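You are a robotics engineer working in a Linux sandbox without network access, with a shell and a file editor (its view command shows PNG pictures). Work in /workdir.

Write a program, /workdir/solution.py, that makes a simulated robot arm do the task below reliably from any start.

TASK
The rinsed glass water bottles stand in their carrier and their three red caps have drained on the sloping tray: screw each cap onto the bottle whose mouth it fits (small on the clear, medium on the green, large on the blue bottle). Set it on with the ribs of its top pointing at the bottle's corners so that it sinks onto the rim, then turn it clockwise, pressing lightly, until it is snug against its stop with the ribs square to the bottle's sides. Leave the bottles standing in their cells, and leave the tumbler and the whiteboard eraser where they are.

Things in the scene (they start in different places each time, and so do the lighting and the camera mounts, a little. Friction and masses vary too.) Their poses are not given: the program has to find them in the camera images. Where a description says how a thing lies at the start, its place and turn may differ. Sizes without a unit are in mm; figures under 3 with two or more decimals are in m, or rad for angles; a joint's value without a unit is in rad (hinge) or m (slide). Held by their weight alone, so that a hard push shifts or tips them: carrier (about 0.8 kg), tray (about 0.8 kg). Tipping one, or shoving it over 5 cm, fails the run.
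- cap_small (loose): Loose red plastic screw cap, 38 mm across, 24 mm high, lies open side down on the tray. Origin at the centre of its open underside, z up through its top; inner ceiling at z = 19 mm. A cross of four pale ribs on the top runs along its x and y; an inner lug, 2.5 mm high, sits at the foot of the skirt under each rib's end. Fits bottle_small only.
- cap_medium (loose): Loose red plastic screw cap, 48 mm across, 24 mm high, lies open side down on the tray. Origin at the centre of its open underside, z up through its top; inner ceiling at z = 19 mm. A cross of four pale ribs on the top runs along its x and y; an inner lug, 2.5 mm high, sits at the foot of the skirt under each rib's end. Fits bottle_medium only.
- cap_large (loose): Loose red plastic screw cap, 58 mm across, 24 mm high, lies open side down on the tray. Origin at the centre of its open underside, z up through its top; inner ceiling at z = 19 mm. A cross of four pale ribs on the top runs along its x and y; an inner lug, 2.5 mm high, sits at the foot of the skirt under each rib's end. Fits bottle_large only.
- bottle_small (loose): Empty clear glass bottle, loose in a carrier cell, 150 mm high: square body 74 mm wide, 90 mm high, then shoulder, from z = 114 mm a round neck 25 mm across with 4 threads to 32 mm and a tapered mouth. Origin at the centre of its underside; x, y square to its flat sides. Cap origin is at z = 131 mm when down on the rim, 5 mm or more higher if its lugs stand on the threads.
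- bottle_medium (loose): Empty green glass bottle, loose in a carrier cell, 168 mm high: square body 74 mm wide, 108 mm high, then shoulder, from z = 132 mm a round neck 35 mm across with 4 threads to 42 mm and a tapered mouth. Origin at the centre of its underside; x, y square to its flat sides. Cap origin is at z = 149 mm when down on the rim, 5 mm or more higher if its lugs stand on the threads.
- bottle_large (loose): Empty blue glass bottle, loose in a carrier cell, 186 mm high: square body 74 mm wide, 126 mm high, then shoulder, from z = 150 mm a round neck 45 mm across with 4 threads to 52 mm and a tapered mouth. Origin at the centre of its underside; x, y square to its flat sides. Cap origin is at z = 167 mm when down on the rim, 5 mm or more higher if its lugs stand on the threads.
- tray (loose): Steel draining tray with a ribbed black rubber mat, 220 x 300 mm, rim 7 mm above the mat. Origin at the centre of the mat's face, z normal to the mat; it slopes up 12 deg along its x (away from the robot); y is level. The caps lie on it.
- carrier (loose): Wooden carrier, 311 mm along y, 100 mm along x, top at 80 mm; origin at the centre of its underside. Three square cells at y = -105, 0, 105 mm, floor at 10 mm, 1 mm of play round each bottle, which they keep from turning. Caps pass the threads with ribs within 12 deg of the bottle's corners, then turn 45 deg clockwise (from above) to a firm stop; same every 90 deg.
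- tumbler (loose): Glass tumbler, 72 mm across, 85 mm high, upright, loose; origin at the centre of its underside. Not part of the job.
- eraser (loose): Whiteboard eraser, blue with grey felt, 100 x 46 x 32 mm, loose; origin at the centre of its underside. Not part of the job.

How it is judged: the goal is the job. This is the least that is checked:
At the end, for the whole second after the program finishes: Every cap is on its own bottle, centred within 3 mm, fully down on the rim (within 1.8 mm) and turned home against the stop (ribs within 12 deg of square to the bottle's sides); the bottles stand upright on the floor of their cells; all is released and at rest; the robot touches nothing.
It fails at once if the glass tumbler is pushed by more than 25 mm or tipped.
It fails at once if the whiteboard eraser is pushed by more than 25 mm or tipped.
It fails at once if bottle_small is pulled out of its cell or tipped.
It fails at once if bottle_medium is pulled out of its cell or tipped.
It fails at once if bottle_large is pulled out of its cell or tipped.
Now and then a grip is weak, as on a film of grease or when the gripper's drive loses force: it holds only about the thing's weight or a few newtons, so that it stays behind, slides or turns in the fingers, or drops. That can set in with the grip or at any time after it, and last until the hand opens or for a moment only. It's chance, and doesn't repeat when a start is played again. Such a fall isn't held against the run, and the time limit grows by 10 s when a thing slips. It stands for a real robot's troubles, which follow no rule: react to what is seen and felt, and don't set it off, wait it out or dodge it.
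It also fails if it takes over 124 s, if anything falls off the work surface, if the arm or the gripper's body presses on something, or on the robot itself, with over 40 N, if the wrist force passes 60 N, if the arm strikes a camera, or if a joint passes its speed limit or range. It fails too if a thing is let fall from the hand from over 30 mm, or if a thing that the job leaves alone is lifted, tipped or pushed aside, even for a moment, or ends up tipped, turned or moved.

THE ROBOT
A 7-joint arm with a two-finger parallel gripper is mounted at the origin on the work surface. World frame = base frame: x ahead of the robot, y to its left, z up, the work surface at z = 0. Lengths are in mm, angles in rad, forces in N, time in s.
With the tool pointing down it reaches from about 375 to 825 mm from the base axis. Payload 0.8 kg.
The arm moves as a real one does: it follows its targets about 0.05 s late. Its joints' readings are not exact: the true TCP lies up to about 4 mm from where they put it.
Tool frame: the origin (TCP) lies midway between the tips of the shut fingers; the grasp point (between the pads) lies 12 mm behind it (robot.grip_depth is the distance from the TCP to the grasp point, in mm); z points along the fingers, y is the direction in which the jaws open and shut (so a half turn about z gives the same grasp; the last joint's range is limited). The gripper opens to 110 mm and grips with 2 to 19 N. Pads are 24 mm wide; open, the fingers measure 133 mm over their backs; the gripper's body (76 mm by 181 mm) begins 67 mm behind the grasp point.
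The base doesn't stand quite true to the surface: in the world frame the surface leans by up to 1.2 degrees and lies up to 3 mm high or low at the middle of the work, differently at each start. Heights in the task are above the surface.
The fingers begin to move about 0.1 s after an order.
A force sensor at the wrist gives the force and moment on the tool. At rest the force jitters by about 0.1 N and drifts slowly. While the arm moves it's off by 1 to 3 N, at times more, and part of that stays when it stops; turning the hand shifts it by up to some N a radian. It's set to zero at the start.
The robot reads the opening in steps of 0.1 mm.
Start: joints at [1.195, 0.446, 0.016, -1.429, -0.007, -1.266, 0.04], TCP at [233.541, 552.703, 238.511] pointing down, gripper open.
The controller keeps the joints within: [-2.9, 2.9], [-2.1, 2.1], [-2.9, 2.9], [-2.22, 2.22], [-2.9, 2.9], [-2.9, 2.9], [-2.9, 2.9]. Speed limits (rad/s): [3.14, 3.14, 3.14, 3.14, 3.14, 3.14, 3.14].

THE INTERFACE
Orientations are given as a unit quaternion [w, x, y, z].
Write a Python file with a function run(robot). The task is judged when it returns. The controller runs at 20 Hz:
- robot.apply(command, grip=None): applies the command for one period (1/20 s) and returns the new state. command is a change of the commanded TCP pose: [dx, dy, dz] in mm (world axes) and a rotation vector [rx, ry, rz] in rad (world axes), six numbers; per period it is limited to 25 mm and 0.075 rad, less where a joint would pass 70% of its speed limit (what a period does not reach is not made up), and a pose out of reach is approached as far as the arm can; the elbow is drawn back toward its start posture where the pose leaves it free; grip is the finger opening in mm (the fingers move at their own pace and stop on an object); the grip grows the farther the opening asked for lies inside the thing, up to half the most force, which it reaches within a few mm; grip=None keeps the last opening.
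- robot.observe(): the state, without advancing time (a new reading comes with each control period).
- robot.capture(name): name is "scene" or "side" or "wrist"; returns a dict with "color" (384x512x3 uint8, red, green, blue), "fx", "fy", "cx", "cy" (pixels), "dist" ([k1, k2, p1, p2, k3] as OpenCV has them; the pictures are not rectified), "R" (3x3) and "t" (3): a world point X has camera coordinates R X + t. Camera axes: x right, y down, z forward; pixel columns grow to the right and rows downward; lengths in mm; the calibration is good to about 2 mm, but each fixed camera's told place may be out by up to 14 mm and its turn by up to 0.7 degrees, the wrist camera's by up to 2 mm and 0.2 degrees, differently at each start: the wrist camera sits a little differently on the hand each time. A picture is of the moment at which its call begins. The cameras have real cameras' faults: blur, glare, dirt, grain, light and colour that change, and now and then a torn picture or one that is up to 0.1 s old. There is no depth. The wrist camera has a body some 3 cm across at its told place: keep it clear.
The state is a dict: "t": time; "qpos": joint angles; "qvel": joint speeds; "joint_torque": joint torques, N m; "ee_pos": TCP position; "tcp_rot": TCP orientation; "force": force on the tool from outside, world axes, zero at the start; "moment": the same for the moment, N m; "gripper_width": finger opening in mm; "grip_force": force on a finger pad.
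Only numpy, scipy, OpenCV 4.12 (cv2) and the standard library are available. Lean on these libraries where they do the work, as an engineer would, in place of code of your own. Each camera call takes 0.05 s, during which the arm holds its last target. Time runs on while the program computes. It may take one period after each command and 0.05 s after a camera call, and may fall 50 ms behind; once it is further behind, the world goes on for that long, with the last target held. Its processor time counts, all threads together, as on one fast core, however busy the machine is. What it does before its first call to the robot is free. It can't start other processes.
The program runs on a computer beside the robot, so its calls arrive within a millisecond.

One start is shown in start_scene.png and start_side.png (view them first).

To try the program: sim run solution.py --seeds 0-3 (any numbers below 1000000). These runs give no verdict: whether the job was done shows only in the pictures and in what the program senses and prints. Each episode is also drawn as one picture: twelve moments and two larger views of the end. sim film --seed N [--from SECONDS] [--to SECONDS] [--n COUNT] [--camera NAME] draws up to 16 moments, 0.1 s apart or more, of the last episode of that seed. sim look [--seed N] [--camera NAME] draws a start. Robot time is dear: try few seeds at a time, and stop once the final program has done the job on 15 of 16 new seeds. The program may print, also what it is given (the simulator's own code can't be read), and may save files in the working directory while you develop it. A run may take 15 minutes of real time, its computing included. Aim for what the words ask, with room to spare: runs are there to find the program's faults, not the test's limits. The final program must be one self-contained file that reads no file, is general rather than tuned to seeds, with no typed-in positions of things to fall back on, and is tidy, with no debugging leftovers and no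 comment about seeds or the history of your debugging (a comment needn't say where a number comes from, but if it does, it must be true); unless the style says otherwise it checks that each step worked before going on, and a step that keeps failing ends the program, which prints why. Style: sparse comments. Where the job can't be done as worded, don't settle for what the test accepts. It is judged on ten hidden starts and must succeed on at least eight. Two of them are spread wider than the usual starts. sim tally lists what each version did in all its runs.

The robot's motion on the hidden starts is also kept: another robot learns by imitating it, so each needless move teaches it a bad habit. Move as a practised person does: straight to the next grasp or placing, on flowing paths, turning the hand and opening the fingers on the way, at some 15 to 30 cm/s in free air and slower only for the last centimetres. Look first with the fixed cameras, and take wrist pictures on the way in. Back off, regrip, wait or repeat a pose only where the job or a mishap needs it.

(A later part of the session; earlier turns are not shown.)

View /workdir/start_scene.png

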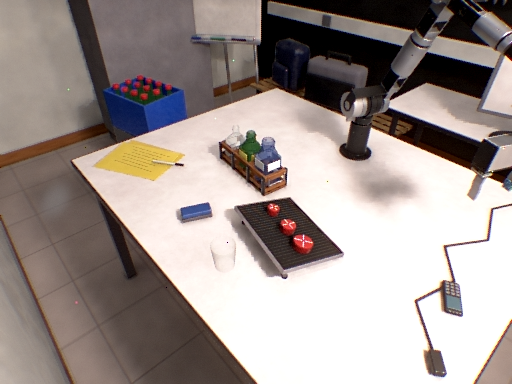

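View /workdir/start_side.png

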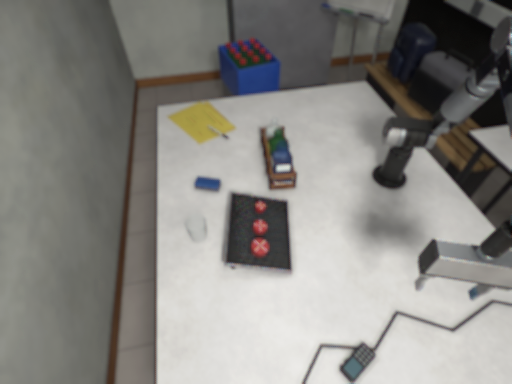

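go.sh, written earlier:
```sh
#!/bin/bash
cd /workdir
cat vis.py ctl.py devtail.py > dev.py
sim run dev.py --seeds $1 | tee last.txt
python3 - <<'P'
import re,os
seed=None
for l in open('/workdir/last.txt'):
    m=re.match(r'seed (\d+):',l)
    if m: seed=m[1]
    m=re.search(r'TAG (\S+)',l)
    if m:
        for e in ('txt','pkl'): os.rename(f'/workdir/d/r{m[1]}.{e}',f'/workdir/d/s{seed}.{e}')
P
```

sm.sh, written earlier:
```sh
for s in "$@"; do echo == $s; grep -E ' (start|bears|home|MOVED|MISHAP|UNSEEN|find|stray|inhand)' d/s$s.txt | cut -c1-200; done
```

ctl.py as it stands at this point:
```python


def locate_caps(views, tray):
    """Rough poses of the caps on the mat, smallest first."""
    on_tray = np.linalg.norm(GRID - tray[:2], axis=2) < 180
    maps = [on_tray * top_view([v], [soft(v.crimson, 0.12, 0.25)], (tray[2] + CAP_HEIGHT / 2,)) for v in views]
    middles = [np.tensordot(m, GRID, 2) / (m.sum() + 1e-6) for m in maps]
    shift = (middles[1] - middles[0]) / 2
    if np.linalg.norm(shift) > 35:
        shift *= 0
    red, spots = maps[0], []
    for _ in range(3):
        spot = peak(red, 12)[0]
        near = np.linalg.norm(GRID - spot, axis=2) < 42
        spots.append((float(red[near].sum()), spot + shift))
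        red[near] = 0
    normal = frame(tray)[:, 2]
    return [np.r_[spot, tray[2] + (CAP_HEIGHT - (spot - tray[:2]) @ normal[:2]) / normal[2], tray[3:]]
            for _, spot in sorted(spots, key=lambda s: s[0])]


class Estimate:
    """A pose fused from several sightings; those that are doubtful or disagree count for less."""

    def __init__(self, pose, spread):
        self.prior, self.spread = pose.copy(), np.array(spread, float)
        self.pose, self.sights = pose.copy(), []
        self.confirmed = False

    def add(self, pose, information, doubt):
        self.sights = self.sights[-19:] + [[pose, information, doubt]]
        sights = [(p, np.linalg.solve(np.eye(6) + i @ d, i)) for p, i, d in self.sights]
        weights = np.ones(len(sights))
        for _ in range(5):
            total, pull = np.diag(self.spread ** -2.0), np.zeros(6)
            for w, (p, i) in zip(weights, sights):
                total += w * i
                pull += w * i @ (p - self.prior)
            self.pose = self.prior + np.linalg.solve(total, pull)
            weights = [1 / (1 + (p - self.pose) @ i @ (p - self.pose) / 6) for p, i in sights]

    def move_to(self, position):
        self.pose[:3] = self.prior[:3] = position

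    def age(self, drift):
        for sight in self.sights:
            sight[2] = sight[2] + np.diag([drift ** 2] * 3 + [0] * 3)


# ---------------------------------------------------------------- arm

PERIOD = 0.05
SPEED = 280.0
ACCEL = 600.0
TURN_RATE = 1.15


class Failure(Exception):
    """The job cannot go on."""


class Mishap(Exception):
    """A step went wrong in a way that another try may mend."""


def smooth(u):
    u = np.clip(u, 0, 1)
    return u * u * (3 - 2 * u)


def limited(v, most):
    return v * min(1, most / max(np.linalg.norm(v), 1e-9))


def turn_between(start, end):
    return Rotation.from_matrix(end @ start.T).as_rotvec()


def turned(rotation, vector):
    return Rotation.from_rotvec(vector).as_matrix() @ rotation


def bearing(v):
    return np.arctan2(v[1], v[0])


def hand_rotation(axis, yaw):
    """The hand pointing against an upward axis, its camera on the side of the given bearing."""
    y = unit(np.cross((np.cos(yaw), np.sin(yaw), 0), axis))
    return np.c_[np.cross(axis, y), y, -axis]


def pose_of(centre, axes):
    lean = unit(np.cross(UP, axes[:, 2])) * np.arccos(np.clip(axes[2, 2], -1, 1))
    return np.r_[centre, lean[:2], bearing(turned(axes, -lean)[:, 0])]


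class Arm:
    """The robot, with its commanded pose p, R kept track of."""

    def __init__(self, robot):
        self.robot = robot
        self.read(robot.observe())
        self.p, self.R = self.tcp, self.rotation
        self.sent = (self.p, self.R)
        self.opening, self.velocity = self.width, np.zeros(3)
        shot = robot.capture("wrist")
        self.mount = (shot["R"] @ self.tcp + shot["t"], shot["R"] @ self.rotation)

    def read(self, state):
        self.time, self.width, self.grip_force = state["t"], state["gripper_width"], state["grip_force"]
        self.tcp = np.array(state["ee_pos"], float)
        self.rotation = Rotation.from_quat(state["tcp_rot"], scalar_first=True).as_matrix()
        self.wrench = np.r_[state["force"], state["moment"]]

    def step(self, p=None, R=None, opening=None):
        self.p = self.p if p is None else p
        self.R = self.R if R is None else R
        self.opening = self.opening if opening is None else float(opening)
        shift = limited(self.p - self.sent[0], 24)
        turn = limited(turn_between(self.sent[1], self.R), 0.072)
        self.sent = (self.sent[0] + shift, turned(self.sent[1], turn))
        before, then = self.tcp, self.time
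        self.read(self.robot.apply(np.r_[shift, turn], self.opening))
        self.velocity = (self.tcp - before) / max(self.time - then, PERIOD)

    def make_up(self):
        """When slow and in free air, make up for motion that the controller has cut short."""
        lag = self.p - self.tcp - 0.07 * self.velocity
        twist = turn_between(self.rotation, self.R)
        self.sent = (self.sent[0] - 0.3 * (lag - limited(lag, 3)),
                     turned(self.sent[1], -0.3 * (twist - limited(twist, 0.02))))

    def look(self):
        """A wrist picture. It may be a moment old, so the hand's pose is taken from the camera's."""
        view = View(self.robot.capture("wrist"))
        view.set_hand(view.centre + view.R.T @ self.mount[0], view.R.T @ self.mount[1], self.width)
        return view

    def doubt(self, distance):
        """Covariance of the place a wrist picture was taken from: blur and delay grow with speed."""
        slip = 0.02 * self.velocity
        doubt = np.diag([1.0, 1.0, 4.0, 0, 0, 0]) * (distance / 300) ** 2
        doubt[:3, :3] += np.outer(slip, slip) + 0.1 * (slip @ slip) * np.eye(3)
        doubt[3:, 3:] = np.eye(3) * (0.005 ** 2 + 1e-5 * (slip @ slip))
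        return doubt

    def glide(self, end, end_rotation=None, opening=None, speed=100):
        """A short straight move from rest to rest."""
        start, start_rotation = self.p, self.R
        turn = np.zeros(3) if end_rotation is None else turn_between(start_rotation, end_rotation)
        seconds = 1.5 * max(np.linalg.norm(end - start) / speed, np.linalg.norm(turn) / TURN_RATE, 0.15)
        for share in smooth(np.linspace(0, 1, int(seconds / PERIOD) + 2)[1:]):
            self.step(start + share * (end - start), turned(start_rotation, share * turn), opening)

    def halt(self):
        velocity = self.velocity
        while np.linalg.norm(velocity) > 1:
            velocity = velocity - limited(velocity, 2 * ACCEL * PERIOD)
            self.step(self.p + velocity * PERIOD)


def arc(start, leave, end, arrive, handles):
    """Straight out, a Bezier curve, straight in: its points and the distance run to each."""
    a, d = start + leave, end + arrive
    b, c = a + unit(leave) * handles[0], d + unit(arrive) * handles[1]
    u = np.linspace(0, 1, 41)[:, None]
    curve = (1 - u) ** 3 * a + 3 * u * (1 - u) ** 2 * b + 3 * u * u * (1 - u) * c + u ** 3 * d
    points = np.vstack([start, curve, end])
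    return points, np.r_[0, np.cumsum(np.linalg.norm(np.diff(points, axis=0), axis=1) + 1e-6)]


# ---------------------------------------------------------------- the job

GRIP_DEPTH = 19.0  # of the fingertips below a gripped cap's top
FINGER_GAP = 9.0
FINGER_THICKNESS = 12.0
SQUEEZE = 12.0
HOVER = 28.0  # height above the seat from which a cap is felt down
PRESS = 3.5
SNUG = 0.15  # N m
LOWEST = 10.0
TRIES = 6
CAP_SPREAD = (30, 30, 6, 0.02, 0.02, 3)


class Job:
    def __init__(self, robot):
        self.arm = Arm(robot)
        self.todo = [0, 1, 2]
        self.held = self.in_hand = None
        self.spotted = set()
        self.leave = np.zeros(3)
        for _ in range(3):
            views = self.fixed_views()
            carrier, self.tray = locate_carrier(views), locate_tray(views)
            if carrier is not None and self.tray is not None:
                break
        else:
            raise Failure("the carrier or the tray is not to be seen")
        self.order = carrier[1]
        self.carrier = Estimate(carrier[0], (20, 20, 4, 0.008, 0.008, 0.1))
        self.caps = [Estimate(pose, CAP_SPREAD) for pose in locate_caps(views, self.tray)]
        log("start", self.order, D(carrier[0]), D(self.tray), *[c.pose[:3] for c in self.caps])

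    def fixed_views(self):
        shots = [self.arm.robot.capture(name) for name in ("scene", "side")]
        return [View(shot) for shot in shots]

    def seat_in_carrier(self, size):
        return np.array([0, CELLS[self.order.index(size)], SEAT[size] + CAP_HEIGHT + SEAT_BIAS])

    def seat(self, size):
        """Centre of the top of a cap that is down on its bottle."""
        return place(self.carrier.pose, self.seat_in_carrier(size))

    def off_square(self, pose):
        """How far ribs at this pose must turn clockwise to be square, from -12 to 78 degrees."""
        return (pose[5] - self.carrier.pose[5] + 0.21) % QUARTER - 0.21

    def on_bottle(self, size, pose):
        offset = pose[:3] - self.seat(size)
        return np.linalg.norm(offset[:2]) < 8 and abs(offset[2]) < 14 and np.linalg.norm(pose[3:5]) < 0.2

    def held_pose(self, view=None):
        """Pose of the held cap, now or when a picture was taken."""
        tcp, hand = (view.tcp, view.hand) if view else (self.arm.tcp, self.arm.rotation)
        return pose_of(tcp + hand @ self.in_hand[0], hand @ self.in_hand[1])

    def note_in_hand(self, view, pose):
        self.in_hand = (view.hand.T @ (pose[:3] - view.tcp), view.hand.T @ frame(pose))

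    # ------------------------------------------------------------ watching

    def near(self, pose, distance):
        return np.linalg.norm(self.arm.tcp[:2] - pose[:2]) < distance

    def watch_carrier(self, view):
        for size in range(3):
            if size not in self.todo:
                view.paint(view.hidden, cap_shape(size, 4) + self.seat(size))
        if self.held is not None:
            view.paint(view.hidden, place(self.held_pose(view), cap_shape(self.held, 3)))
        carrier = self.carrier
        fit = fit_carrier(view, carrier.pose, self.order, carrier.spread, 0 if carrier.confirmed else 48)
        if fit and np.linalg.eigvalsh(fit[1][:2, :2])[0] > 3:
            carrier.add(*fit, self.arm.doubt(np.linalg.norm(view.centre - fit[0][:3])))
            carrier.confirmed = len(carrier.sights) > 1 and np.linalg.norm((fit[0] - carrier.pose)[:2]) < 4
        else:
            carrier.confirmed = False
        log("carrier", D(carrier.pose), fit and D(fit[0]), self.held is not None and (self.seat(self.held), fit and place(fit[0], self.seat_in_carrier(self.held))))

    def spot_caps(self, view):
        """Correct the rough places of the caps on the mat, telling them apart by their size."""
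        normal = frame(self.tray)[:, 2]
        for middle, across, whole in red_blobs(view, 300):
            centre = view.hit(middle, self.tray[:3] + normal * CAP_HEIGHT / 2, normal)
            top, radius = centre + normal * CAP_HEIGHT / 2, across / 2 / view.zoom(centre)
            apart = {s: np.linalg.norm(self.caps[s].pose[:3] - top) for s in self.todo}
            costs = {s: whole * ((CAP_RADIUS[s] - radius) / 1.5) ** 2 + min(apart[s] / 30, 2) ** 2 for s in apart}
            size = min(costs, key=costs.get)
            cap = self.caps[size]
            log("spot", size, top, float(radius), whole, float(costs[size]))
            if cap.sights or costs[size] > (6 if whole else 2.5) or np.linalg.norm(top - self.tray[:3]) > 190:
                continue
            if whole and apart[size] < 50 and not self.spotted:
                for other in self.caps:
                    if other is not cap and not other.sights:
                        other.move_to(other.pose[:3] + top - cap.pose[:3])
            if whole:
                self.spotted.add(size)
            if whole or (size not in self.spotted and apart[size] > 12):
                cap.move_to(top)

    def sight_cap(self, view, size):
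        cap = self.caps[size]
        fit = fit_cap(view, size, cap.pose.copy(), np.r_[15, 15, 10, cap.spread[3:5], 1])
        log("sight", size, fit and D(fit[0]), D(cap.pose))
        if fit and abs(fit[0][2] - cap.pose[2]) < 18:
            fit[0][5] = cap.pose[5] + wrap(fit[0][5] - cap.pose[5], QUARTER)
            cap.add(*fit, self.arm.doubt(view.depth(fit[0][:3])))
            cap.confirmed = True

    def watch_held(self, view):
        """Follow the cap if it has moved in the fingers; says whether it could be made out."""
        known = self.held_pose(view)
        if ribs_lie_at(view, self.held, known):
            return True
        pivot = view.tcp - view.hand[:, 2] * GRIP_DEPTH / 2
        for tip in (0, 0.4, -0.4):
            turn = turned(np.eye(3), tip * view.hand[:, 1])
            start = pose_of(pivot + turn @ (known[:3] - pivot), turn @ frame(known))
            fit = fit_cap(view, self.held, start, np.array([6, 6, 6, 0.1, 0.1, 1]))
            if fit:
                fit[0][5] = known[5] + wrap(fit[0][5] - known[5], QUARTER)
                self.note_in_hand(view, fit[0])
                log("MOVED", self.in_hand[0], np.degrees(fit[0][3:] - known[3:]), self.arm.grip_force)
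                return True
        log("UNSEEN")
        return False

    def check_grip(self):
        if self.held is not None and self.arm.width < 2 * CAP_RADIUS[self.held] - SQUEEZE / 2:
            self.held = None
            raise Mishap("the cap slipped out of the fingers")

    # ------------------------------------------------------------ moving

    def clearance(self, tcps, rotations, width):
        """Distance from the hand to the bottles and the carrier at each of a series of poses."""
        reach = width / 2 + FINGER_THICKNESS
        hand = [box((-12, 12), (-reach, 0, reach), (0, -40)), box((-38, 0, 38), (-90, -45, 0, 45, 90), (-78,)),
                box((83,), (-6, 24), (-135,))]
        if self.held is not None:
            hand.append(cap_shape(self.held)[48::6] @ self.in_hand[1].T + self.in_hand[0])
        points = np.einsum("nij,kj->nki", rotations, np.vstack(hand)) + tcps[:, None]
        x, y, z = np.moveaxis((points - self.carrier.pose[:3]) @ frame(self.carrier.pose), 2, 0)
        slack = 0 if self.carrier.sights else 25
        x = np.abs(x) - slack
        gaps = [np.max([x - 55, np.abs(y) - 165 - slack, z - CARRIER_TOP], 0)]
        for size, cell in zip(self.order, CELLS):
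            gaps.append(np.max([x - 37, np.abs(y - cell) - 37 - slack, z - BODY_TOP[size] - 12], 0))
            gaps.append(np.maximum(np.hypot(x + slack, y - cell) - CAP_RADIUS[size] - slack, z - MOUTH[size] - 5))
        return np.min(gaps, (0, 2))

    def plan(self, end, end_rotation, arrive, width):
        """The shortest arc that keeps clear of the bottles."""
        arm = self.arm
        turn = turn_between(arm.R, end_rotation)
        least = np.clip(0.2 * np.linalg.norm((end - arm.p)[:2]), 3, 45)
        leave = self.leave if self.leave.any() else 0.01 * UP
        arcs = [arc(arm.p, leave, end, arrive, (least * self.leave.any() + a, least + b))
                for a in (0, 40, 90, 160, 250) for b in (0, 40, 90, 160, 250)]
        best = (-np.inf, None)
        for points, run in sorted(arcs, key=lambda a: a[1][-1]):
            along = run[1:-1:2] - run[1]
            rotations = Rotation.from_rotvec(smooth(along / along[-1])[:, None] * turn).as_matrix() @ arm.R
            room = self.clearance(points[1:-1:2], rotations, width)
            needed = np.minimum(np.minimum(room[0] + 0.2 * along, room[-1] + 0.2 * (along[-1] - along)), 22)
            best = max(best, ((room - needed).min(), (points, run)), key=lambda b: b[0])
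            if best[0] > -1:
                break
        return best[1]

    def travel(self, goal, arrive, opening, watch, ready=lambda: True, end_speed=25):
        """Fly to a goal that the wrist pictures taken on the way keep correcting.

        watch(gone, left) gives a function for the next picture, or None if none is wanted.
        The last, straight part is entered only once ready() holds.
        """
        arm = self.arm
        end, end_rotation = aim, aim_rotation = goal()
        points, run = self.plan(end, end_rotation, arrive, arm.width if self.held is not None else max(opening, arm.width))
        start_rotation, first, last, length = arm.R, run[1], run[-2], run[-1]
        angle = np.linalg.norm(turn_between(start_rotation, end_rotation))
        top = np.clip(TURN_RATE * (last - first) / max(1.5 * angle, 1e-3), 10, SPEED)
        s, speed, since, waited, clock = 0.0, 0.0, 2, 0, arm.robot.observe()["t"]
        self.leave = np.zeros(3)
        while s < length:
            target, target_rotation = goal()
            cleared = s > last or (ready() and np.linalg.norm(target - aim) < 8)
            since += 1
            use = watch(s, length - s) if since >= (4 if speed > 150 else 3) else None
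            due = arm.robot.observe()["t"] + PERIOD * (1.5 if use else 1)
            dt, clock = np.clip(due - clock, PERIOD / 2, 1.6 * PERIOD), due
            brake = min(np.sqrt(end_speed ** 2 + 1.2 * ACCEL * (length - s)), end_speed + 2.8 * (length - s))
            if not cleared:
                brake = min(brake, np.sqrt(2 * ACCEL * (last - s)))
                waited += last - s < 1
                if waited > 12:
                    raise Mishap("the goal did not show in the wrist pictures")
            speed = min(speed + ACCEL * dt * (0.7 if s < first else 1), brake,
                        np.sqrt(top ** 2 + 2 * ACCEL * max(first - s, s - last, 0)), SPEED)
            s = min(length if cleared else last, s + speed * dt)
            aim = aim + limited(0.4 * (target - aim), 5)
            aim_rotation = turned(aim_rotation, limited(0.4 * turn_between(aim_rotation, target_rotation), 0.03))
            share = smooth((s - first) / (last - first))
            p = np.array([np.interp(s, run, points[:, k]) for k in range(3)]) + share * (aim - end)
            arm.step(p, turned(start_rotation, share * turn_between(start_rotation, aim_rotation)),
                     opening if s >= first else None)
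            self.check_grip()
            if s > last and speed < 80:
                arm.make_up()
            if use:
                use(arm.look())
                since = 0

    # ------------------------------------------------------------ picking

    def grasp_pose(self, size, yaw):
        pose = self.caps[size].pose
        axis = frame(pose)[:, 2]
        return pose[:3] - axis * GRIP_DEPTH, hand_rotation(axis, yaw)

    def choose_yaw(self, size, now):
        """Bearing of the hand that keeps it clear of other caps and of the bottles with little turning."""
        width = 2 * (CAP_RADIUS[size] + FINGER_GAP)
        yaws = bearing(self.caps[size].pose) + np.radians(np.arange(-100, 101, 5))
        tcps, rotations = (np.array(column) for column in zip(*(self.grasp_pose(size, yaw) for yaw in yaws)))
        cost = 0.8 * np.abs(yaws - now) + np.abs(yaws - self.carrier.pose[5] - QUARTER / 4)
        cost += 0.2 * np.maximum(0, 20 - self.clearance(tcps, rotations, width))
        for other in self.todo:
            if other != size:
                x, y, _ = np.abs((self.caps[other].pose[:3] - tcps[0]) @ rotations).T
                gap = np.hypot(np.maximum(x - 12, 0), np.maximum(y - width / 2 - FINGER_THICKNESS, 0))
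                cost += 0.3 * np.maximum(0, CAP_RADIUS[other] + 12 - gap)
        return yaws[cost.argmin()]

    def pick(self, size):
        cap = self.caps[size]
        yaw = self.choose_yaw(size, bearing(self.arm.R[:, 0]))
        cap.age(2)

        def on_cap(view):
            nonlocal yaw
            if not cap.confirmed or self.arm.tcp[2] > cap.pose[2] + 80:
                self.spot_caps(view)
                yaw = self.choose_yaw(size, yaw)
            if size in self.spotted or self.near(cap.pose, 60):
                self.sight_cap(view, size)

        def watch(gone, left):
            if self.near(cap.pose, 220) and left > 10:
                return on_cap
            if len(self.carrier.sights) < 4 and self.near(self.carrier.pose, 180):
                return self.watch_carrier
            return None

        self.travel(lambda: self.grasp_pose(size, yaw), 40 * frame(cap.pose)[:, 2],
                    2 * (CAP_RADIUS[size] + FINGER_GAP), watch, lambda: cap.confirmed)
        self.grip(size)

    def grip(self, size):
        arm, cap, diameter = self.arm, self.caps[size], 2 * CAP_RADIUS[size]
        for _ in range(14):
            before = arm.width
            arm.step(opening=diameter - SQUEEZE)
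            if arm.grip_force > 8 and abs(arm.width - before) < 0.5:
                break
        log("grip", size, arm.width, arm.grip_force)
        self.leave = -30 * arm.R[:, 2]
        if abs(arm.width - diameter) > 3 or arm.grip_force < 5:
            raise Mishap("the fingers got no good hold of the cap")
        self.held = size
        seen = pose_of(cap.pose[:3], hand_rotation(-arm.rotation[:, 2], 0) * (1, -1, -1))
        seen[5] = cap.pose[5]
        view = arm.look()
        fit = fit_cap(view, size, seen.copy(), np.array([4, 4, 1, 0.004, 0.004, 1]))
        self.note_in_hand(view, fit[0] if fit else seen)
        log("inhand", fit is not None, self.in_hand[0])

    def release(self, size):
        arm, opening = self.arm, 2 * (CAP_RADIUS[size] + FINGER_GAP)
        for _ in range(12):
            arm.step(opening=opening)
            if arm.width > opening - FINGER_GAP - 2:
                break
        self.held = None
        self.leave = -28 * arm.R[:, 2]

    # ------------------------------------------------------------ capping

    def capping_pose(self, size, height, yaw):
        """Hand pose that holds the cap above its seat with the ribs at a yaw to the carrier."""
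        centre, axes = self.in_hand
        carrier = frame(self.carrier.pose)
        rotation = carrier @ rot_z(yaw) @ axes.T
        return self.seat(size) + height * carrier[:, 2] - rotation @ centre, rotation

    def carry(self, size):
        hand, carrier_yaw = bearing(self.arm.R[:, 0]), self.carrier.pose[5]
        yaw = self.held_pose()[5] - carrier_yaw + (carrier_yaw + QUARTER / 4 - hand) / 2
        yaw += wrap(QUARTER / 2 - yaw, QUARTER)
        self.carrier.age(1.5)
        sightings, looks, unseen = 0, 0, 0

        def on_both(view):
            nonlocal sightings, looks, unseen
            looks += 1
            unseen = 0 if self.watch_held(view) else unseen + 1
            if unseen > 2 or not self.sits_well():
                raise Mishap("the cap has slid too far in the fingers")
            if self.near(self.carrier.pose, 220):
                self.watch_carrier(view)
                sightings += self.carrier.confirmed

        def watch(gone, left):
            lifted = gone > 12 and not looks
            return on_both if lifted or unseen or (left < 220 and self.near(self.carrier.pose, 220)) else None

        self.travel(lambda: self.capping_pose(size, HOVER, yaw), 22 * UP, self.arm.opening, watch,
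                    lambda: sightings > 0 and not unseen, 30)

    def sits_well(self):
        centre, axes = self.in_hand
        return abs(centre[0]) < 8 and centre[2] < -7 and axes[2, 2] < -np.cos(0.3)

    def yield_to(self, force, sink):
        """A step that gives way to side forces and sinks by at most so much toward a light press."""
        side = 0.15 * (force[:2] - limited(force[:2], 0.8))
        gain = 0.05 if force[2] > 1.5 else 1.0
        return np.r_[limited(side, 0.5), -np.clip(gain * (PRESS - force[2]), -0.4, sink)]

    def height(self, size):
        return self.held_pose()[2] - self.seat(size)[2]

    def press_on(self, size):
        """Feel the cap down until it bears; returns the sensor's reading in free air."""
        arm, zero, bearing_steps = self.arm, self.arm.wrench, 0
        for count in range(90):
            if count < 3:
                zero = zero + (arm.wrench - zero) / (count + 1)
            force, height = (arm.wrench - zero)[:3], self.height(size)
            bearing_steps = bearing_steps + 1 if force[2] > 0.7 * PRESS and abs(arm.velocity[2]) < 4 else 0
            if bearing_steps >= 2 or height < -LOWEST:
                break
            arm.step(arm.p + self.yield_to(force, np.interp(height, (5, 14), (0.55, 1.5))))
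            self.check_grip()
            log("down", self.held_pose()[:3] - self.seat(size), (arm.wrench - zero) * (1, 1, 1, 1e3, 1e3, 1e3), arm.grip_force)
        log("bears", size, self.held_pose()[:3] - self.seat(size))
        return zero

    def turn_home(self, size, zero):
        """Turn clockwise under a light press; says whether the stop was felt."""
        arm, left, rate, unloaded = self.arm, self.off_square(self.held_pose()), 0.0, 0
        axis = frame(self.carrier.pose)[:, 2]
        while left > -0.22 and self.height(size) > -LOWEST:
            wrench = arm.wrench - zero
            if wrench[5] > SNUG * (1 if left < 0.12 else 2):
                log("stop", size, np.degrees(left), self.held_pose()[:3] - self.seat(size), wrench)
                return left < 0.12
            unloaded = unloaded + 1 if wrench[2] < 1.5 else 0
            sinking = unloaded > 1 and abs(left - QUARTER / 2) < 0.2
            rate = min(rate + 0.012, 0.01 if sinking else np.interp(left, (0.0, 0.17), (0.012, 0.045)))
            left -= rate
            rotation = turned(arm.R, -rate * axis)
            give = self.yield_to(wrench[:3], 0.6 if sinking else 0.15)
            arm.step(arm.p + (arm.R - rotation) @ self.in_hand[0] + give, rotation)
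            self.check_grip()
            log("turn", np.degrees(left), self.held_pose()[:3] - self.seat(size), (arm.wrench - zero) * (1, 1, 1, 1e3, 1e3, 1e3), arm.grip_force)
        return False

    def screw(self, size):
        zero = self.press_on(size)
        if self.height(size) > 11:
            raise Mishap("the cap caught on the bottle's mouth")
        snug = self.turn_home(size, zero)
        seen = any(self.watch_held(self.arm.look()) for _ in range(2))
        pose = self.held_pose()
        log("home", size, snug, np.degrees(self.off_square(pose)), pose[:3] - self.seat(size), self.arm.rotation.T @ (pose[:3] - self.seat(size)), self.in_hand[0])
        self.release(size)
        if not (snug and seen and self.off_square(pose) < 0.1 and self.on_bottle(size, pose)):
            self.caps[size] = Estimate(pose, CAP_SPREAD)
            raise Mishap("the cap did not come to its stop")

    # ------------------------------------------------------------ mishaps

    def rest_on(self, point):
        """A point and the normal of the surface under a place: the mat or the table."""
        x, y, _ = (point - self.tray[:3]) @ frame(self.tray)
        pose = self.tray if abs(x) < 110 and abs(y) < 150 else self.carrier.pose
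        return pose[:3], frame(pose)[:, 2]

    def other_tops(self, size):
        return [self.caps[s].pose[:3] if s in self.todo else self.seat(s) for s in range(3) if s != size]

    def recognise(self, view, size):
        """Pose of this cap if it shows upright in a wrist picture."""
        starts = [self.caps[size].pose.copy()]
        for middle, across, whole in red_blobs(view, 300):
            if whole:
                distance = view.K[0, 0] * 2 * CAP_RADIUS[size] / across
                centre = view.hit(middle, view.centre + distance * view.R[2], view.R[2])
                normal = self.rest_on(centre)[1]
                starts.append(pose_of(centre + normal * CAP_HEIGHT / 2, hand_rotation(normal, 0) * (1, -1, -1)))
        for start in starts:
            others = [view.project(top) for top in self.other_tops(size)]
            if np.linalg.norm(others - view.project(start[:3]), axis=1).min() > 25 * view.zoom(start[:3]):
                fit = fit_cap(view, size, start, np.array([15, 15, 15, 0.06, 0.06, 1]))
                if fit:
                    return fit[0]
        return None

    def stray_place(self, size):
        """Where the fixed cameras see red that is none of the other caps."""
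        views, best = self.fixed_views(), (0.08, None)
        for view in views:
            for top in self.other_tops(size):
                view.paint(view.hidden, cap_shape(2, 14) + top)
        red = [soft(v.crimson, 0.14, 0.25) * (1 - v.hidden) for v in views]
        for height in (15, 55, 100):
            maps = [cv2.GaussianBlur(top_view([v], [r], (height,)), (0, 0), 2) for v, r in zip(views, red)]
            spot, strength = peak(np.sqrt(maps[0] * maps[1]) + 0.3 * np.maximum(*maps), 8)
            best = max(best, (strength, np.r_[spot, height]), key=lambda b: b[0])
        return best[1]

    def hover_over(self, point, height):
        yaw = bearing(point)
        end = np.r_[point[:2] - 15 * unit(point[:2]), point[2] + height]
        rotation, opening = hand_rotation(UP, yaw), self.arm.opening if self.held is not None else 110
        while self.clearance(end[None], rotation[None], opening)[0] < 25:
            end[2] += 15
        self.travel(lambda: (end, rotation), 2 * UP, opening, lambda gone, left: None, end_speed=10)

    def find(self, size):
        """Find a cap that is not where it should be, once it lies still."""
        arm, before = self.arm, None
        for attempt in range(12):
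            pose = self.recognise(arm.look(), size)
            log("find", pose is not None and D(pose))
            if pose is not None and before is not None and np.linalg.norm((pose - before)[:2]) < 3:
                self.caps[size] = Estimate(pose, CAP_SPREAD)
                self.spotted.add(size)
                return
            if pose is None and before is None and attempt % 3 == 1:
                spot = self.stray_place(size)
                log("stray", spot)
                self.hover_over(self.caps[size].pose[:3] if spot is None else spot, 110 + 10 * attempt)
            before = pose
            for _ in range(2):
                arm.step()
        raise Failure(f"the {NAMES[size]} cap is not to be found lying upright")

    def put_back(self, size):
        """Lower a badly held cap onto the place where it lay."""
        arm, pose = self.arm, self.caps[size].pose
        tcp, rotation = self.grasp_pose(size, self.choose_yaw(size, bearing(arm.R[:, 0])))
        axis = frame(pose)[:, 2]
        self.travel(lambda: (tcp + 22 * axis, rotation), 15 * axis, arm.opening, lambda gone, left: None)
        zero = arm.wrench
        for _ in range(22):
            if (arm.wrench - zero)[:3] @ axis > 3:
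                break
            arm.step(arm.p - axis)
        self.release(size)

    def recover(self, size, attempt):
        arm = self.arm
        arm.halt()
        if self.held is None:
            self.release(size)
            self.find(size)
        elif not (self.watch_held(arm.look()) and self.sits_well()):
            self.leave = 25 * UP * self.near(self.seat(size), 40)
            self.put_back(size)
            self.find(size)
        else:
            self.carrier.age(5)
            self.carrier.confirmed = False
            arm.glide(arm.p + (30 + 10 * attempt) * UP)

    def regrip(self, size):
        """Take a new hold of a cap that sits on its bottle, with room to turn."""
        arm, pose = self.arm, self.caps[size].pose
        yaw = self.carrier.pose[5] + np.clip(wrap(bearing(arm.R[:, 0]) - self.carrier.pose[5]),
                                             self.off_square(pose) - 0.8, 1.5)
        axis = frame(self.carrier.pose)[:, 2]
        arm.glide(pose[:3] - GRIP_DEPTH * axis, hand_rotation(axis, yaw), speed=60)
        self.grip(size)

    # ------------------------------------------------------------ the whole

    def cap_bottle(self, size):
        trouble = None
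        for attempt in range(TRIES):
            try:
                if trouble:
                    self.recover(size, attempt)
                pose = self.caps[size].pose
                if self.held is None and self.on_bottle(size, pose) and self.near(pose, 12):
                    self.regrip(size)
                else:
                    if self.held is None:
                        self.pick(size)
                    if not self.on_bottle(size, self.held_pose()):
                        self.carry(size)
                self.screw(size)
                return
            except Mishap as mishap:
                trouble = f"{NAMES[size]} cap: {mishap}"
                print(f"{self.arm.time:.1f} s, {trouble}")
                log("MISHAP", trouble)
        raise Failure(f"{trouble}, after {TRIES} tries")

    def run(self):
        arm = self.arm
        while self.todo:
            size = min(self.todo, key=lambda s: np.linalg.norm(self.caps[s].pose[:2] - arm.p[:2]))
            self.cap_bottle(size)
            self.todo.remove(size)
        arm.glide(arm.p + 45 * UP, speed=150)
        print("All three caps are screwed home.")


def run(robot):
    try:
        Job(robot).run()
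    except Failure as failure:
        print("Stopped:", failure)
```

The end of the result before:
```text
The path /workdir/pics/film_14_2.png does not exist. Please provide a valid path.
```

```bash
cd /workdir; python3 - <<'E'
s=open('ctl.py').read()
def sub(a,b,new):
    global s
    i=s.index(a);j=s.index(b,i);s=s[:i]+new+s[j:]
sub("    def yield_to(self","    # ------------------------------------------------------------ mishaps",'''    def height(self, size):
        return self.held_pose()[2] - self.seat(size)[2]

    def feel(self):
        """Side force (from the moments, which are the cleaner signal), press and torque on the cap."""
        wrench = self.arm.wrench - self.zero
        return np.array([-wrench[4], wrench[3]]) / SENSOR_LEVER, wrench[2], wrench[5]

    def give_way(self, gain, sink, turn=0.0):
        """One step: yield to the side force, sink toward a light press and turn about the cap's axis."""
        arm = self.arm
        side, press, _ = self.feel()
        down = sink if press < 1.2 else np.clip(0.07 * (PRESS - press), -0.5, sink)
        p = arm.p + np.r_[limited(gain * (side - limited(side, 0.15)), 0.6), -down]
        if press > PRESS + 1.5:
            p[2] = max(p[2], arm.tcp[2] - 0.5)
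        rotation = turned(arm.R, turn * frame(self.carrier.pose)[:, 2])
        arm.step(p + (arm.R - rotation) @ self.in_hand[0], rotation)
        self.check_grip()
        log("give", np.degrees(self.off_square(self.held_pose())), self.held_pose()[:3] - self.seat(self.held), arm.p - arm.tcp, *self.feel()[:2], int(1e3 * self.feel()[2]), arm.grip_force)

    def press_on(self, size):
        """Feel the cap down, sinking only as fast as it centres, until it bears."""
        arm, borne = self.arm, 0
        for _ in range(100):
            side, press, _ = self.feel()
            borne = borne + 1 if press > 0.7 * PRESS and abs(arm.velocity[2]) < 4 else 0
            if borne >= (2 if np.linalg.norm(side) < 0.8 else 6) or self.height(size) < -LOWEST:
                break
            sink = np.interp(self.height(size), (4, 14), (0.6, 1.5)) * np.interp(np.linalg.norm(side), (0.3, 1.2), (1, 0.3))
            self.give_way(0.45, sink)
        log("bears", size, self.held_pose()[:3] - self.seat(size))

    def turn_home(self, size):
        """Turn clockwise until it resists or has gone well past square; returns the turn left to square."""
        arm, left, rate, unloaded = self.arm, self.off_square(self.held_pose()), 0.0, 0
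        while left > -0.2 and self.height(size) > -LOWEST:
            _, press, torque = self.feel()
            if torque > SNUG:
                break
            unloaded = unloaded + 1 if press < 1.2 else 0
            in_gap = abs(left - QUARTER / 2) < 0.2
            if in_gap and (unloaded > 2 or arm.velocity[2] < -5):
                rate = 0.001
                self.give_way(0.4, 0.5, -rate)
            else:
                rate = min(rate + 0.008, np.interp(left, (0.0, 0.17), (0.012, 0.045)))
                self.give_way(0.25, 0.15, -rate)
            left -= rate
        return left

    def turn_back(self):
        """Unscrew to where the lugs are free."""
        angle = (SET_ON - self.off_square(self.held_pose()) + 0.2) % QUARTER - 0.2
        steps = int(abs(angle) / 0.035) + 3
        for part in np.diff(smooth(np.linspace(0, 1, steps + 1))):
            self.give_way(0.3, 0.0, angle * part)

    def screw(self, size):
        self.press_on(size)
        if self.height(size) > 12:
            raise Mishap("the cap caught on the bottle's mouth")
        left = self.turn_home(size)
        snug = self.feel()[2] > SNUG
        seen = any(self.watch_held(self.arm.look()) for _ in range(2))
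        pose = self.held_pose()
        log("home", size, snug, np.degrees(left), np.degrees(self.off_square(pose)), pose[:3] - self.seat(size), self.in_hand[0])
        if snug and left < 0.03: pulltest(self)
        if snug and self.off_square(pose) > 0.03:
            self.turn_back()
            raise Mishap("the cap jammed on the threads")
        self.release(size)
        if not (snug and seen and self.on_bottle(size, pose)):
            self.caps[size] = Estimate(pose, CAP_SPREAD)
            raise Mishap("the cap did not come to its stop")

''')
s=s.replace("PRESS = 3.5","PRESS = 2.8\nSENSOR_LEVER = 0.18  # m, from the force sensor to the cap\nSET_ON = np.radians(50)")
s=s.replace("yaw += wrap(QUARTER / 2 - yaw, QUARTER)","yaw += wrap(SET_ON + devyaw(self) - yaw, QUARTER)")
s=s.replace("""                    lambda: sightings > 0 and not unseen, 30)
""","""                    lambda: sightings > 0 and not unseen, 30)
        self.zero = self.arm.resting_wrench()
""")
s=s.replace("""        self.grip(size)

    # ------------------------------------------------------------ the whole""","""        self.zero = arm.resting_wrench()
        self.grip(size)

    # ------------------------------------------------------------ the whole""")
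s=s.replace("""        self.wrench = np.r_[state["force"], state["moment"]]
""","""        self.wrench = np.r_[state["force"], state["moment"]]
        self.recent = self.recent[-3:] + [self.wrench]

    def resting_wrench(self):
        return np.mean(self.recent, 0)
""").replace("        self.robot = robot\n","        self.robot, self.recent = robot, []\n")
s=s.replace("self.held = self.in_hand = None","self.held = self.in_hand = self.zero = None")
open('ctl.py','w').write(s)
E
cat >> devtail.py <<'E'
def pulltest(job):
    if not DEV.get('pull'): return
    arm=job.arm;z=arm.tcp[2];out=[]
    for k in range(10):
        arm.step(arm.p+0.5*UP);out.append((arm.tcp[2]-z,job.feel()[1]))
    for k in range(3): arm.step();out.append((arm.tcp[2]-z,job.feel()[1]))
    log('pull',np.array(out)[3::3].ravel())
    for k in range(10): arm.step(arm.p-0.5*UP)
def devyaw(job): return DEV.get('yaw',{}).get(len(job.todo),0)
exec(open('/workdir/devcfg.py').read())
E
echo "DEV={'pull':1,'yaw':{3:-0.45}}" > devcfg.py
sed -i 's/(start|/(pull|start|/' sm.sh
./go.sh 6-7 | grep -v -E 'drawn|TAG|printed'; sh sm.sh 6 7;  grep -E ' (give|bears|home)' d/s7.txt | head -190 | cut -c1-110
```

```text
seed 6: ran (23.11 s, 0.06 s of it while the program computed)
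  peaks (forces smoothed over 0.04 s; joint_speed as a share of its limit): {'wrist_N': 7.56, 'joint_speed': 0.27}
    6.6 s, large cap: the cap caught on the bottle's mouth
    8.8 s, large cap: the cap caught on the bottle's mouth
    11.2 s, large cap: the cap caught on the bottle's mouth
    13.7 s, large cap: the cap caught on the bottle's mouth
    17.0 s, large cap: the cap caught on the bottle's mouth
    21.8 s, large cap: the cap did not come to its stop
    Stopped: large cap: the cap did not come to its stop, after 6 tries
seed 7: ran (20.02 s, 0.12 s of it while the program computed)
  peaks (forces smoothed over 0.04 s; joint_speed as a share of its limit): {'wrist_N': 9.76, 'joint_speed': 0.52}
    6.5 s, small cap: the cap caught on the bottle's mouth
    8.4 s, small cap: the cap caught on the bottle's mouth
    10.6 s, small cap: the cap caught on the bottle's mouth
    13.0 s, small cap: the cap caught on the bottle's mouth
    15.7 s, small cap: the cap caught on the bottle's mouth
    18.7 s, small cap: the cap caught on the bottle's mouth
    Stopped: small cap: the cap caught on the bottle's mouth, after 6 tries
2 run
== 6
0.21 start (1, 0, 2) [ 485.3 -227.3    0.     0.     0.    -4. ] [514.  308.   45.   -2.5 -11.7 -12. ] [522.6 322.   70.7] [502.6 237.   70.3] [542.6 397.   71.5]
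2.81 inhand True [  0.9   1.2 -19. ]
6.61 bears 2 [ 3.6 -0.1 13.6]
6.61 MISHAP large cap: the cap caught on the bottle's mouth
8.76 bears 2 [ 2.6  0.1 12.6]
8.76 MISHAP large cap: the cap caught on the bottle's mouth
11.16 bears 2 [ 2.5  0.1 12.3]
11.16 MISHAP large cap: the cap caught on the bottle's mouth
13.71 bears 2 [ 2.3  0.1 12.2]
13.71 MISHAP large cap: the cap caught on the bottle's mouth
17.01 bears 2 [ 3.6 -0.4 12.1]
17.01 MISHAP large cap: the cap caught on the bottle's mouth
20.01 bears 2 [ 1.7  0.4 11.9]
21.61 home 2 False -11.66 -10.99 [ 3.3 -1.8 11.7] [  0.9   1.2 -19. ]
21.81 MISHAP large cap: the cap did not come to its stop
== 7
0.22 start (0, 2, 1) [438.4 264.    0.    0.    0.   -8. ] [518.  -77.   45.    4.9 -11.   24. ] [483.8   0.4  69.6] [ 553.8 -149.6   70.2] [513.8 -69.6  69.4]
3.87 inhand True [  1.4   0.1 -17.9]
6.47 bears 0 [ 1.1  0.4 14.1]
6.47 MISHAP small cap: the cap caught on the bottle's mouth
8.42 bears 0 [ 0.   0.  13.3]
8.42 MISHAP small cap: the cap caught on the bottle's mouth
10.62 bears 0 [-0.1 -0.1 13.2]
10.62 MISHAP small cap: the cap caught on the bottle's mouth
13.02 bears 0 [-0.1 -0.1 13. ]
13.02 MISHAP small cap: the cap caught on the bottle's mouth
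15.67 bears 0 [ 0.5 -0.1 12.7]
15.67 MISHAP small cap: the cap caught on the bottle's mouth
18.67 bears 0 [ 0.5 -0.1 12.5]
18.67 MISHAP small cap: the cap caught on the bottle's mouth
5.72 give 23.78 [-0.7  0.3 28.1] [ 0.1 -0.5 -1.8] [0.1 0. ] -0.12 -17 9.50
5.77 give 23.77 [-0.4  0.4 27. ] [-0.1 -0.6 -2.3] [ 0.1 -0. ] 0.57 -1 9.50
5.82 give 23.82 [-0.5  0.4 25.5] [-0.  -0.5 -2.3] [ 0.1 -0. ] 0.41 8 9.50
5.87 give 23.85 [-0.6  0.3 23.9] [ 0.1 -0.5 -2.1] [ 0. -0.] 0.59 5 9.50
5.92 give 23.84 [-0.7  0.2 22.2] [ 0.2 -0.4 -2. ] [ 0.1 -0.1] -0.24 7 9.50
5.97 give 23.83 [-0.6  0.2 20.7] [ 0.1 -0.3 -2. ] [0.6 0.1] 0.24 -10 9.50
6.02 give 23.82 [-0.4  0.2 19.4] [ 0.1 -0.3 -1.8] [0.9 0.2] 0.88 2 9.50
6.07 give 23.81 [-0.2  0.2 18.3] [ 0.2 -0.2 -1.5] [0.3 0.1] 1.53 6 9.50
6.12 give 23.80 [ 0.   0.2 17.5] [ 0.1 -0.2 -0.8] [0.8 0.1] -0.10 3 9.50
6.17 give 23.80 [ 0.1  0.2 17. ] [ 0.4 -0.1 -1.1] [0.6 0.1] 0.24 6 9.50
6.22 give 23.80 [ 0.3  0.2 16.3] [ 0.4 -0.1 -1.5] [0.5 0.1] 0.20 4 9.50
6.27 give 23.80 [ 0.4  0.2 15.2] [ 0.4 -0.1 -1.7] [0.3 0.1] 0.77 -4 9.50
6.32 give 23.80 [ 0.6  0.3 14.1] [ 0.2 -0.1 -2.1] [-1.   0.2] 8.20 -12 9.50
6.37 give 23.79 [ 1.1  0.3 13.9] [-0.6 -0.1 -0.3] [-1.5  0.2] 10.37 -7 9.50
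6.42 give 23.79 [ 1.2  0.4 13.9] [-1.4 -0.1  0.2] [-1.2 -0.3] 8.03 -5 9.50
6.47 give 23.79 [ 1.1  0.4 14.1] [-1.7 -0.2  0.4] [ 0.  -0.3] 6.16 0 9.50
6.47 bears 0 [ 1.1  0.4 14.1]
7.77 give 23.88 [-0.6 -0.1 26.4] [ 0.7  0.1 -0.4] [ 0.  -0.1] -0.04 2 9.50
7.82 give 23.87 [-0.4 -0.1 25.4] [ 0.5 -0.  -0.8] [0.  0.1] -0.19 0 9.50
7.87 give 23.88 [-0.5  0.  23.9] [ 0.5 -0.1 -0.9] [ 0. -0.] 0.51 0 9.50
7.92 give 23.89 [-0.7  0.1 22.3] [ 0.7 -0.2 -0.8] [-0.1 -0.1] 0.21 -5 9.50
7.97 give 23.90 [-0.8  0.1 20.7] [ 0.9 -0.2 -0.6] [-0. -0.] 0.76 8 9.50
8.02 give 23.91 [-0.9  0.2 19. ] [ 1.  -0.3 -0.5] [ 0.3 -0.1] 0.80 -7 9.50
8.07 give 23.91 [-0.8  0.1 17.5] [ 0.9 -0.2 -0.5] [ 0.6 -0.4] 0.49 7 9.50
8.12 give 23.91 [-0.8  0.  16.1] [ 1.1 -0.3 -0.1] [0.4 0.1] -0.17 3 9.50
8.17 give 23.92 [-0.7 -0.  14.9] [ 1.1 -0.2 -0.2] [0.4 0.1] -0.56 10 9.50
8.22 give 23.91 [-0.6 -0.1 13.6] [ 1.1 -0.1 -0.4] [-0.8  0. ] 4.76 -4 9.50
8.27 give 23.91 [-0.1  0.  13.4] [ 0.4 -0.2  0. ] [-1.2 -0.2] 7.77 2 9.50
8.32 give 23.91 [ 0.1  0.1 13.3] [-0.3 -0.3  0.4] [-1.4 -0.3] 8.51 -1 9.50
8.37 give 23.91 [ 0.2  0.1 13.3] [-1.  -0.5  0.9] [-1.2 -0.4] 9.19 5 9.50
8.42 give 23.91 [ 0.   0.  13.3] [-1.3 -0.6  1.3] [ 0.2 -0.2] 7.29 -11 9.50
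8.42 bears 0 [ 0.   0.  13.3]
9.97 give 23.87 [-0.1 -0.2 26.9] [ 0.7  0.1 -0.5] [0.1 0. ] 0.34 -3 9.50
10.02 give 23.87 [-0.  -0.1 25.7] [ 0.6  0.1 -0.8] [ 0.1 -0. ] 0.06 7 9.50
10.07 give 23.88 [-0.1 -0.1 24.2] [ 0.7  0.  -0.8] [0.  0.1] -0.38 -4 9.50
10.12 give 23.88 [-0.2 -0.1 22.6] [ 0.8  0.1 -0.7] [-0.1  0. ] -0.22 -8 9.50
10.17 give 23.88 [-0.3 -0.1 21. ] [ 0.9  0.1 -0.6] [0.1 0. ] 0.19 2 9.50
10.22 give 23.88 [-0.3 -0.1 19.4] [ 1.   0.1 -0.5] [ 0.  -0.1] -0.27 3 9.50
10.27 give 23.88 [-0.4 -0.2 17.9] [ 1.   0.1 -0.5] [-0.  0.] 0.17 7 9.50
10.32 give 23.88 [-0.4 -0.2 16.3] [ 1.   0.1 -0.4] [0.1 0. ] -0.26 -2 9.50
10.37 give 23.88 [-0.4 -0.2 14.8] [ 1.   0.1 -0.4] [-0. -0.] 0.08 -5 9.50
10.42 give 23.88 [-0.4 -0.2 13.4] [ 1.1  0.1 -0.5] [-1.2 -0.1] 6.59 -3 9.50
10.47 give 23.88 [-0.1 -0.1 13.2] [ 0.3 -0.   0. ] [-1.8 -0.6] 8.63 -5 9.50
10.52 give 23.88 [ 0.1 -0.  13.1] [-0.5 -0.3  0.4] [-1.4 -0.8] 9.18 -9 9.50
10.57 give 23.88 [ 0.  -0.  13.1] [-1.  -0.6  0.9] [-0.8 -0.7] 9.42 2 9.50
10.62 give 23.88 [-0.1 -0.1 13.2] [-1.1 -0.8  1.3] [ 0.3 -0.4] 7.63 -8 9.50
10.62 bears 0 [-0.1 -0.1 13.2]
12.37 give 23.88 [-0.2 -0.2 26.6] [ 0.9  0.2 -0.3] [-0.   0.1] 0.17 -4 9.50
12.42 give 23.88 [ 0.  -0.1 25.6] [ 0.7  0.1 -0.8] [0. 0.] 0.04 -3 9.50
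12.47 give 23.88 [ 0.  -0.1 24.2] [ 0.6  0.  -0.9] [0. 0.] 0.21 0 9.50
12.52 give 23.88 [-0.1 -0.1 22.6] [ 0.8  0.1 -0.8] [-0.  0.] -0.21 1 9.50
12.57 give 23.89 [-0.2 -0.2 21. ] [ 0.9  0.1 -0.7] [ 0. -0.] -0.19 0 9.50
12.62 give 23.89 [-0.3 -0.2 19.3] [ 1.   0.1 -0.6] [0. 0.] -0.55 10 9.50
12.67 give 23.89 [-0.3 -0.2 17.8] [ 1.   0.1 -0.5] [0.1 0. ] -0.40 9 9.50
12.72 give 23.89 [-0.3 -0.2 16.2] [ 1.   0.1 -0.4] [-0.1  0. ] 0.10 11 9.50
12.77 give 23.89 [-0.3 -0.2 14.7] [ 1.   0.1 -0.4] [-0.   0.1] 0.17 -10 9.50
12.82 give 23.89 [-0.3 -0.2 13.3] [ 1.   0.1 -0.5] [-0.8  0.1] 5.41 -4 9.50
12.87 give 23.89 [-0.  -0.1 13. ] [ 0.4  0.  -0. ] [-1.9 -0.4] 8.41 5 9.50
12.92 give 23.89 [ 0.1 -0.  13. ] [-0.3 -0.1  0.4] [-1.5 -0.6] 8.53 7 9.50
12.97 give 23.90 [ 0.1 -0.  13. ] [-0.8 -0.3  0.8] [-1.4 -0.6] 8.75 13 9.50
13.02 give 23.90 [-0.1 -0.1 13. ] [-1.2 -0.5  1.2] [-0.2 -0.4] 7.60 13 9.50
13.02 bears 0 [-0.1 -0.1 13. ]
14.97 give 23.87 [ 0.2 -0.2 27.1] [ 0.7  0.1 -0.8] [0.1 0. ] 0.24 -2 9.50
15.02 give 23.87 [ 0.4 -0.1 25.8] [ 0.5  0.  -1. ] [0.1 0. ] -0.46 -2 9.50
15.07 give 23.87 [ 0.3 -0.1 24.3] [ 0.6  0.  -1. ] [0. 0.] -0.05 -5 9.50
15.12 give 23.87 [ 0.2 -0.2 22.7] [ 0.7  0.  -0.9] [-0.   0.1] 0.07 0 9.50
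15.17 give 23.87 [ 0.1 -0.2 21.1] [ 0.8  0.1 -0.7] [0.1 0. ] -0.79 6 9.50
15.22 give 23.87 [ 0.  -0.2 19.5] [ 0.9  0.1 -0.7] [0.1 0.1] -0.39 3 9.50
15.27 give 23.88 [ 0.  -0.2 17.9] [ 0.9  0.1 -0.6] [0. 0.] -0.48 7 9.50
15.32 give 23.87 [ 0.  -0.2 16.4] [ 0.9  0.1 -0.6] [0. 0.] 0.01 -4 9.50
15.37 give 23.88 [-0.  -0.2 14.9] [ 1.   0.1 -0.5] [ 0. -0.] 0.02 5 9.50
15.42 give 23.88 [-0.  -0.2 13.3] [ 1.   0.1 -0.5] [0.1 0.1] 0.58 20 9.50
15.47 give 23.88 [ 0.4 -0.1 12.7] [ 0.5 -0.  -1.4] [-2.5 -0.1] 9.55 23 9.50
15.52 give 23.88 [ 0.8  0.  12.6] [-0.5 -0.2 -0.4] [-2.1 -0.3] 9.20 19 9.50
15.57 give 23.88 [ 0.8  0.  12.6] [-1.1 -0.3  0.1] [-1.8 -0.4] 9.22 17 9.50
15.62 give 23.88 [ 0.8 -0.  12.6] [-1.6 -0.4  0.5] [-1.1 -0.1] 8.87 17 9.50
15.67 give 23.87 [ 0.5 -0.1 12.7] [-1.9 -0.3  0.9] [0.  0.1] 7.17 7 9.50
15.67 bears 0 [ 0.5 -0.1 12.7]
17.87 give 23.85 [ 0.6 -0.4 27.4] [ 0.5  0.3 -1. ] [ 0. -0.] -0.72 -8 9.50
17.92 give 23.86 [ 0.6 -0.2 25.9] [ 0.5  0.2 -1. ] [0. 0.] 0.03 3 9.50
17.97 give 23.88 [ 0.5 -0.1 24.4] [ 0.6  0.  -1. ] [ 0.1 -0. ] 0.32 2 9.50
18.02 give 23.88 [ 0.4 -0.1 22.8] [ 0.7 -0.  -0.9] [-0.1  0.1] 1.21 3 9.50
18.07 give 23.89 [ 0.2 -0.1 21.4] [1.  0.1 0.4] [-0.  0.] 0.11 -13 9.50
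18.12 give 23.89 [ 0.2 -0.2 20.7] [ 1.   0.1 -0.3] [0. 0.] 0.26 4 9.50
18.17 give 23.89 [ 0.4 -0.1 19.6] [ 0.8  0.  -0.8] [ 0. -0.] 0.13 4 9.50
18.22 give 23.88 [ 0.3 -0.1 18.1] [ 0.8  0.  -0.8] [-0.3 -0.1] 1.27 5 9.50
18.27 give 23.88 [ 0.1 -0.2 16.7] [1.  0.1 0.5] [-0.1  0. ] 0.27 -10 9.50
18.32 give 23.88 [-0.  -0.2 15.9] [ 1.1  0.2 -0.2] [-0.2 -0. ] 0.29 -3 9.50
18.37 give 23.88 [ 0.1 -0.2 14.8] [ 1.   0.1 -0.6] [-0.3 -0. ] 0.28 10 9.50
18.42 give 23.88 [ 0.1 -0.2 13.4] [ 0.9  0.1 -0.7] [-0.2 -0. ] 0.62 4 9.50
18.47 give 23.89 [ 0.5 -0.1 12.6] [ 0.5 -0.  -1.3] [-2.4 -0. ] 9.87 8 9.50
18.52 give 23.89 [ 0.7  0.  12.4] [-0.4 -0.2 -0.4] [-2.8 -0. ] 9.53 4 9.50
18.57 give 23.89 [ 0.7  0.  12.4] [-1.  -0.2  0.1] [-2.6 -0. ] 9.41 -8 9.50
18.62 give 23.89 [ 0.7  0.  12.4] [-1.5 -0.1  0.6] [-1.9  0.3] 9.66 6 9.50
18.67 give 23.89 [ 0.5 -0.1 12.5] [-1.9  0.   1. ] [-0.6  0.5] 7.61 -7 9.50
18.67 bears 0 [ 0.5 -0.1 12.5]
```

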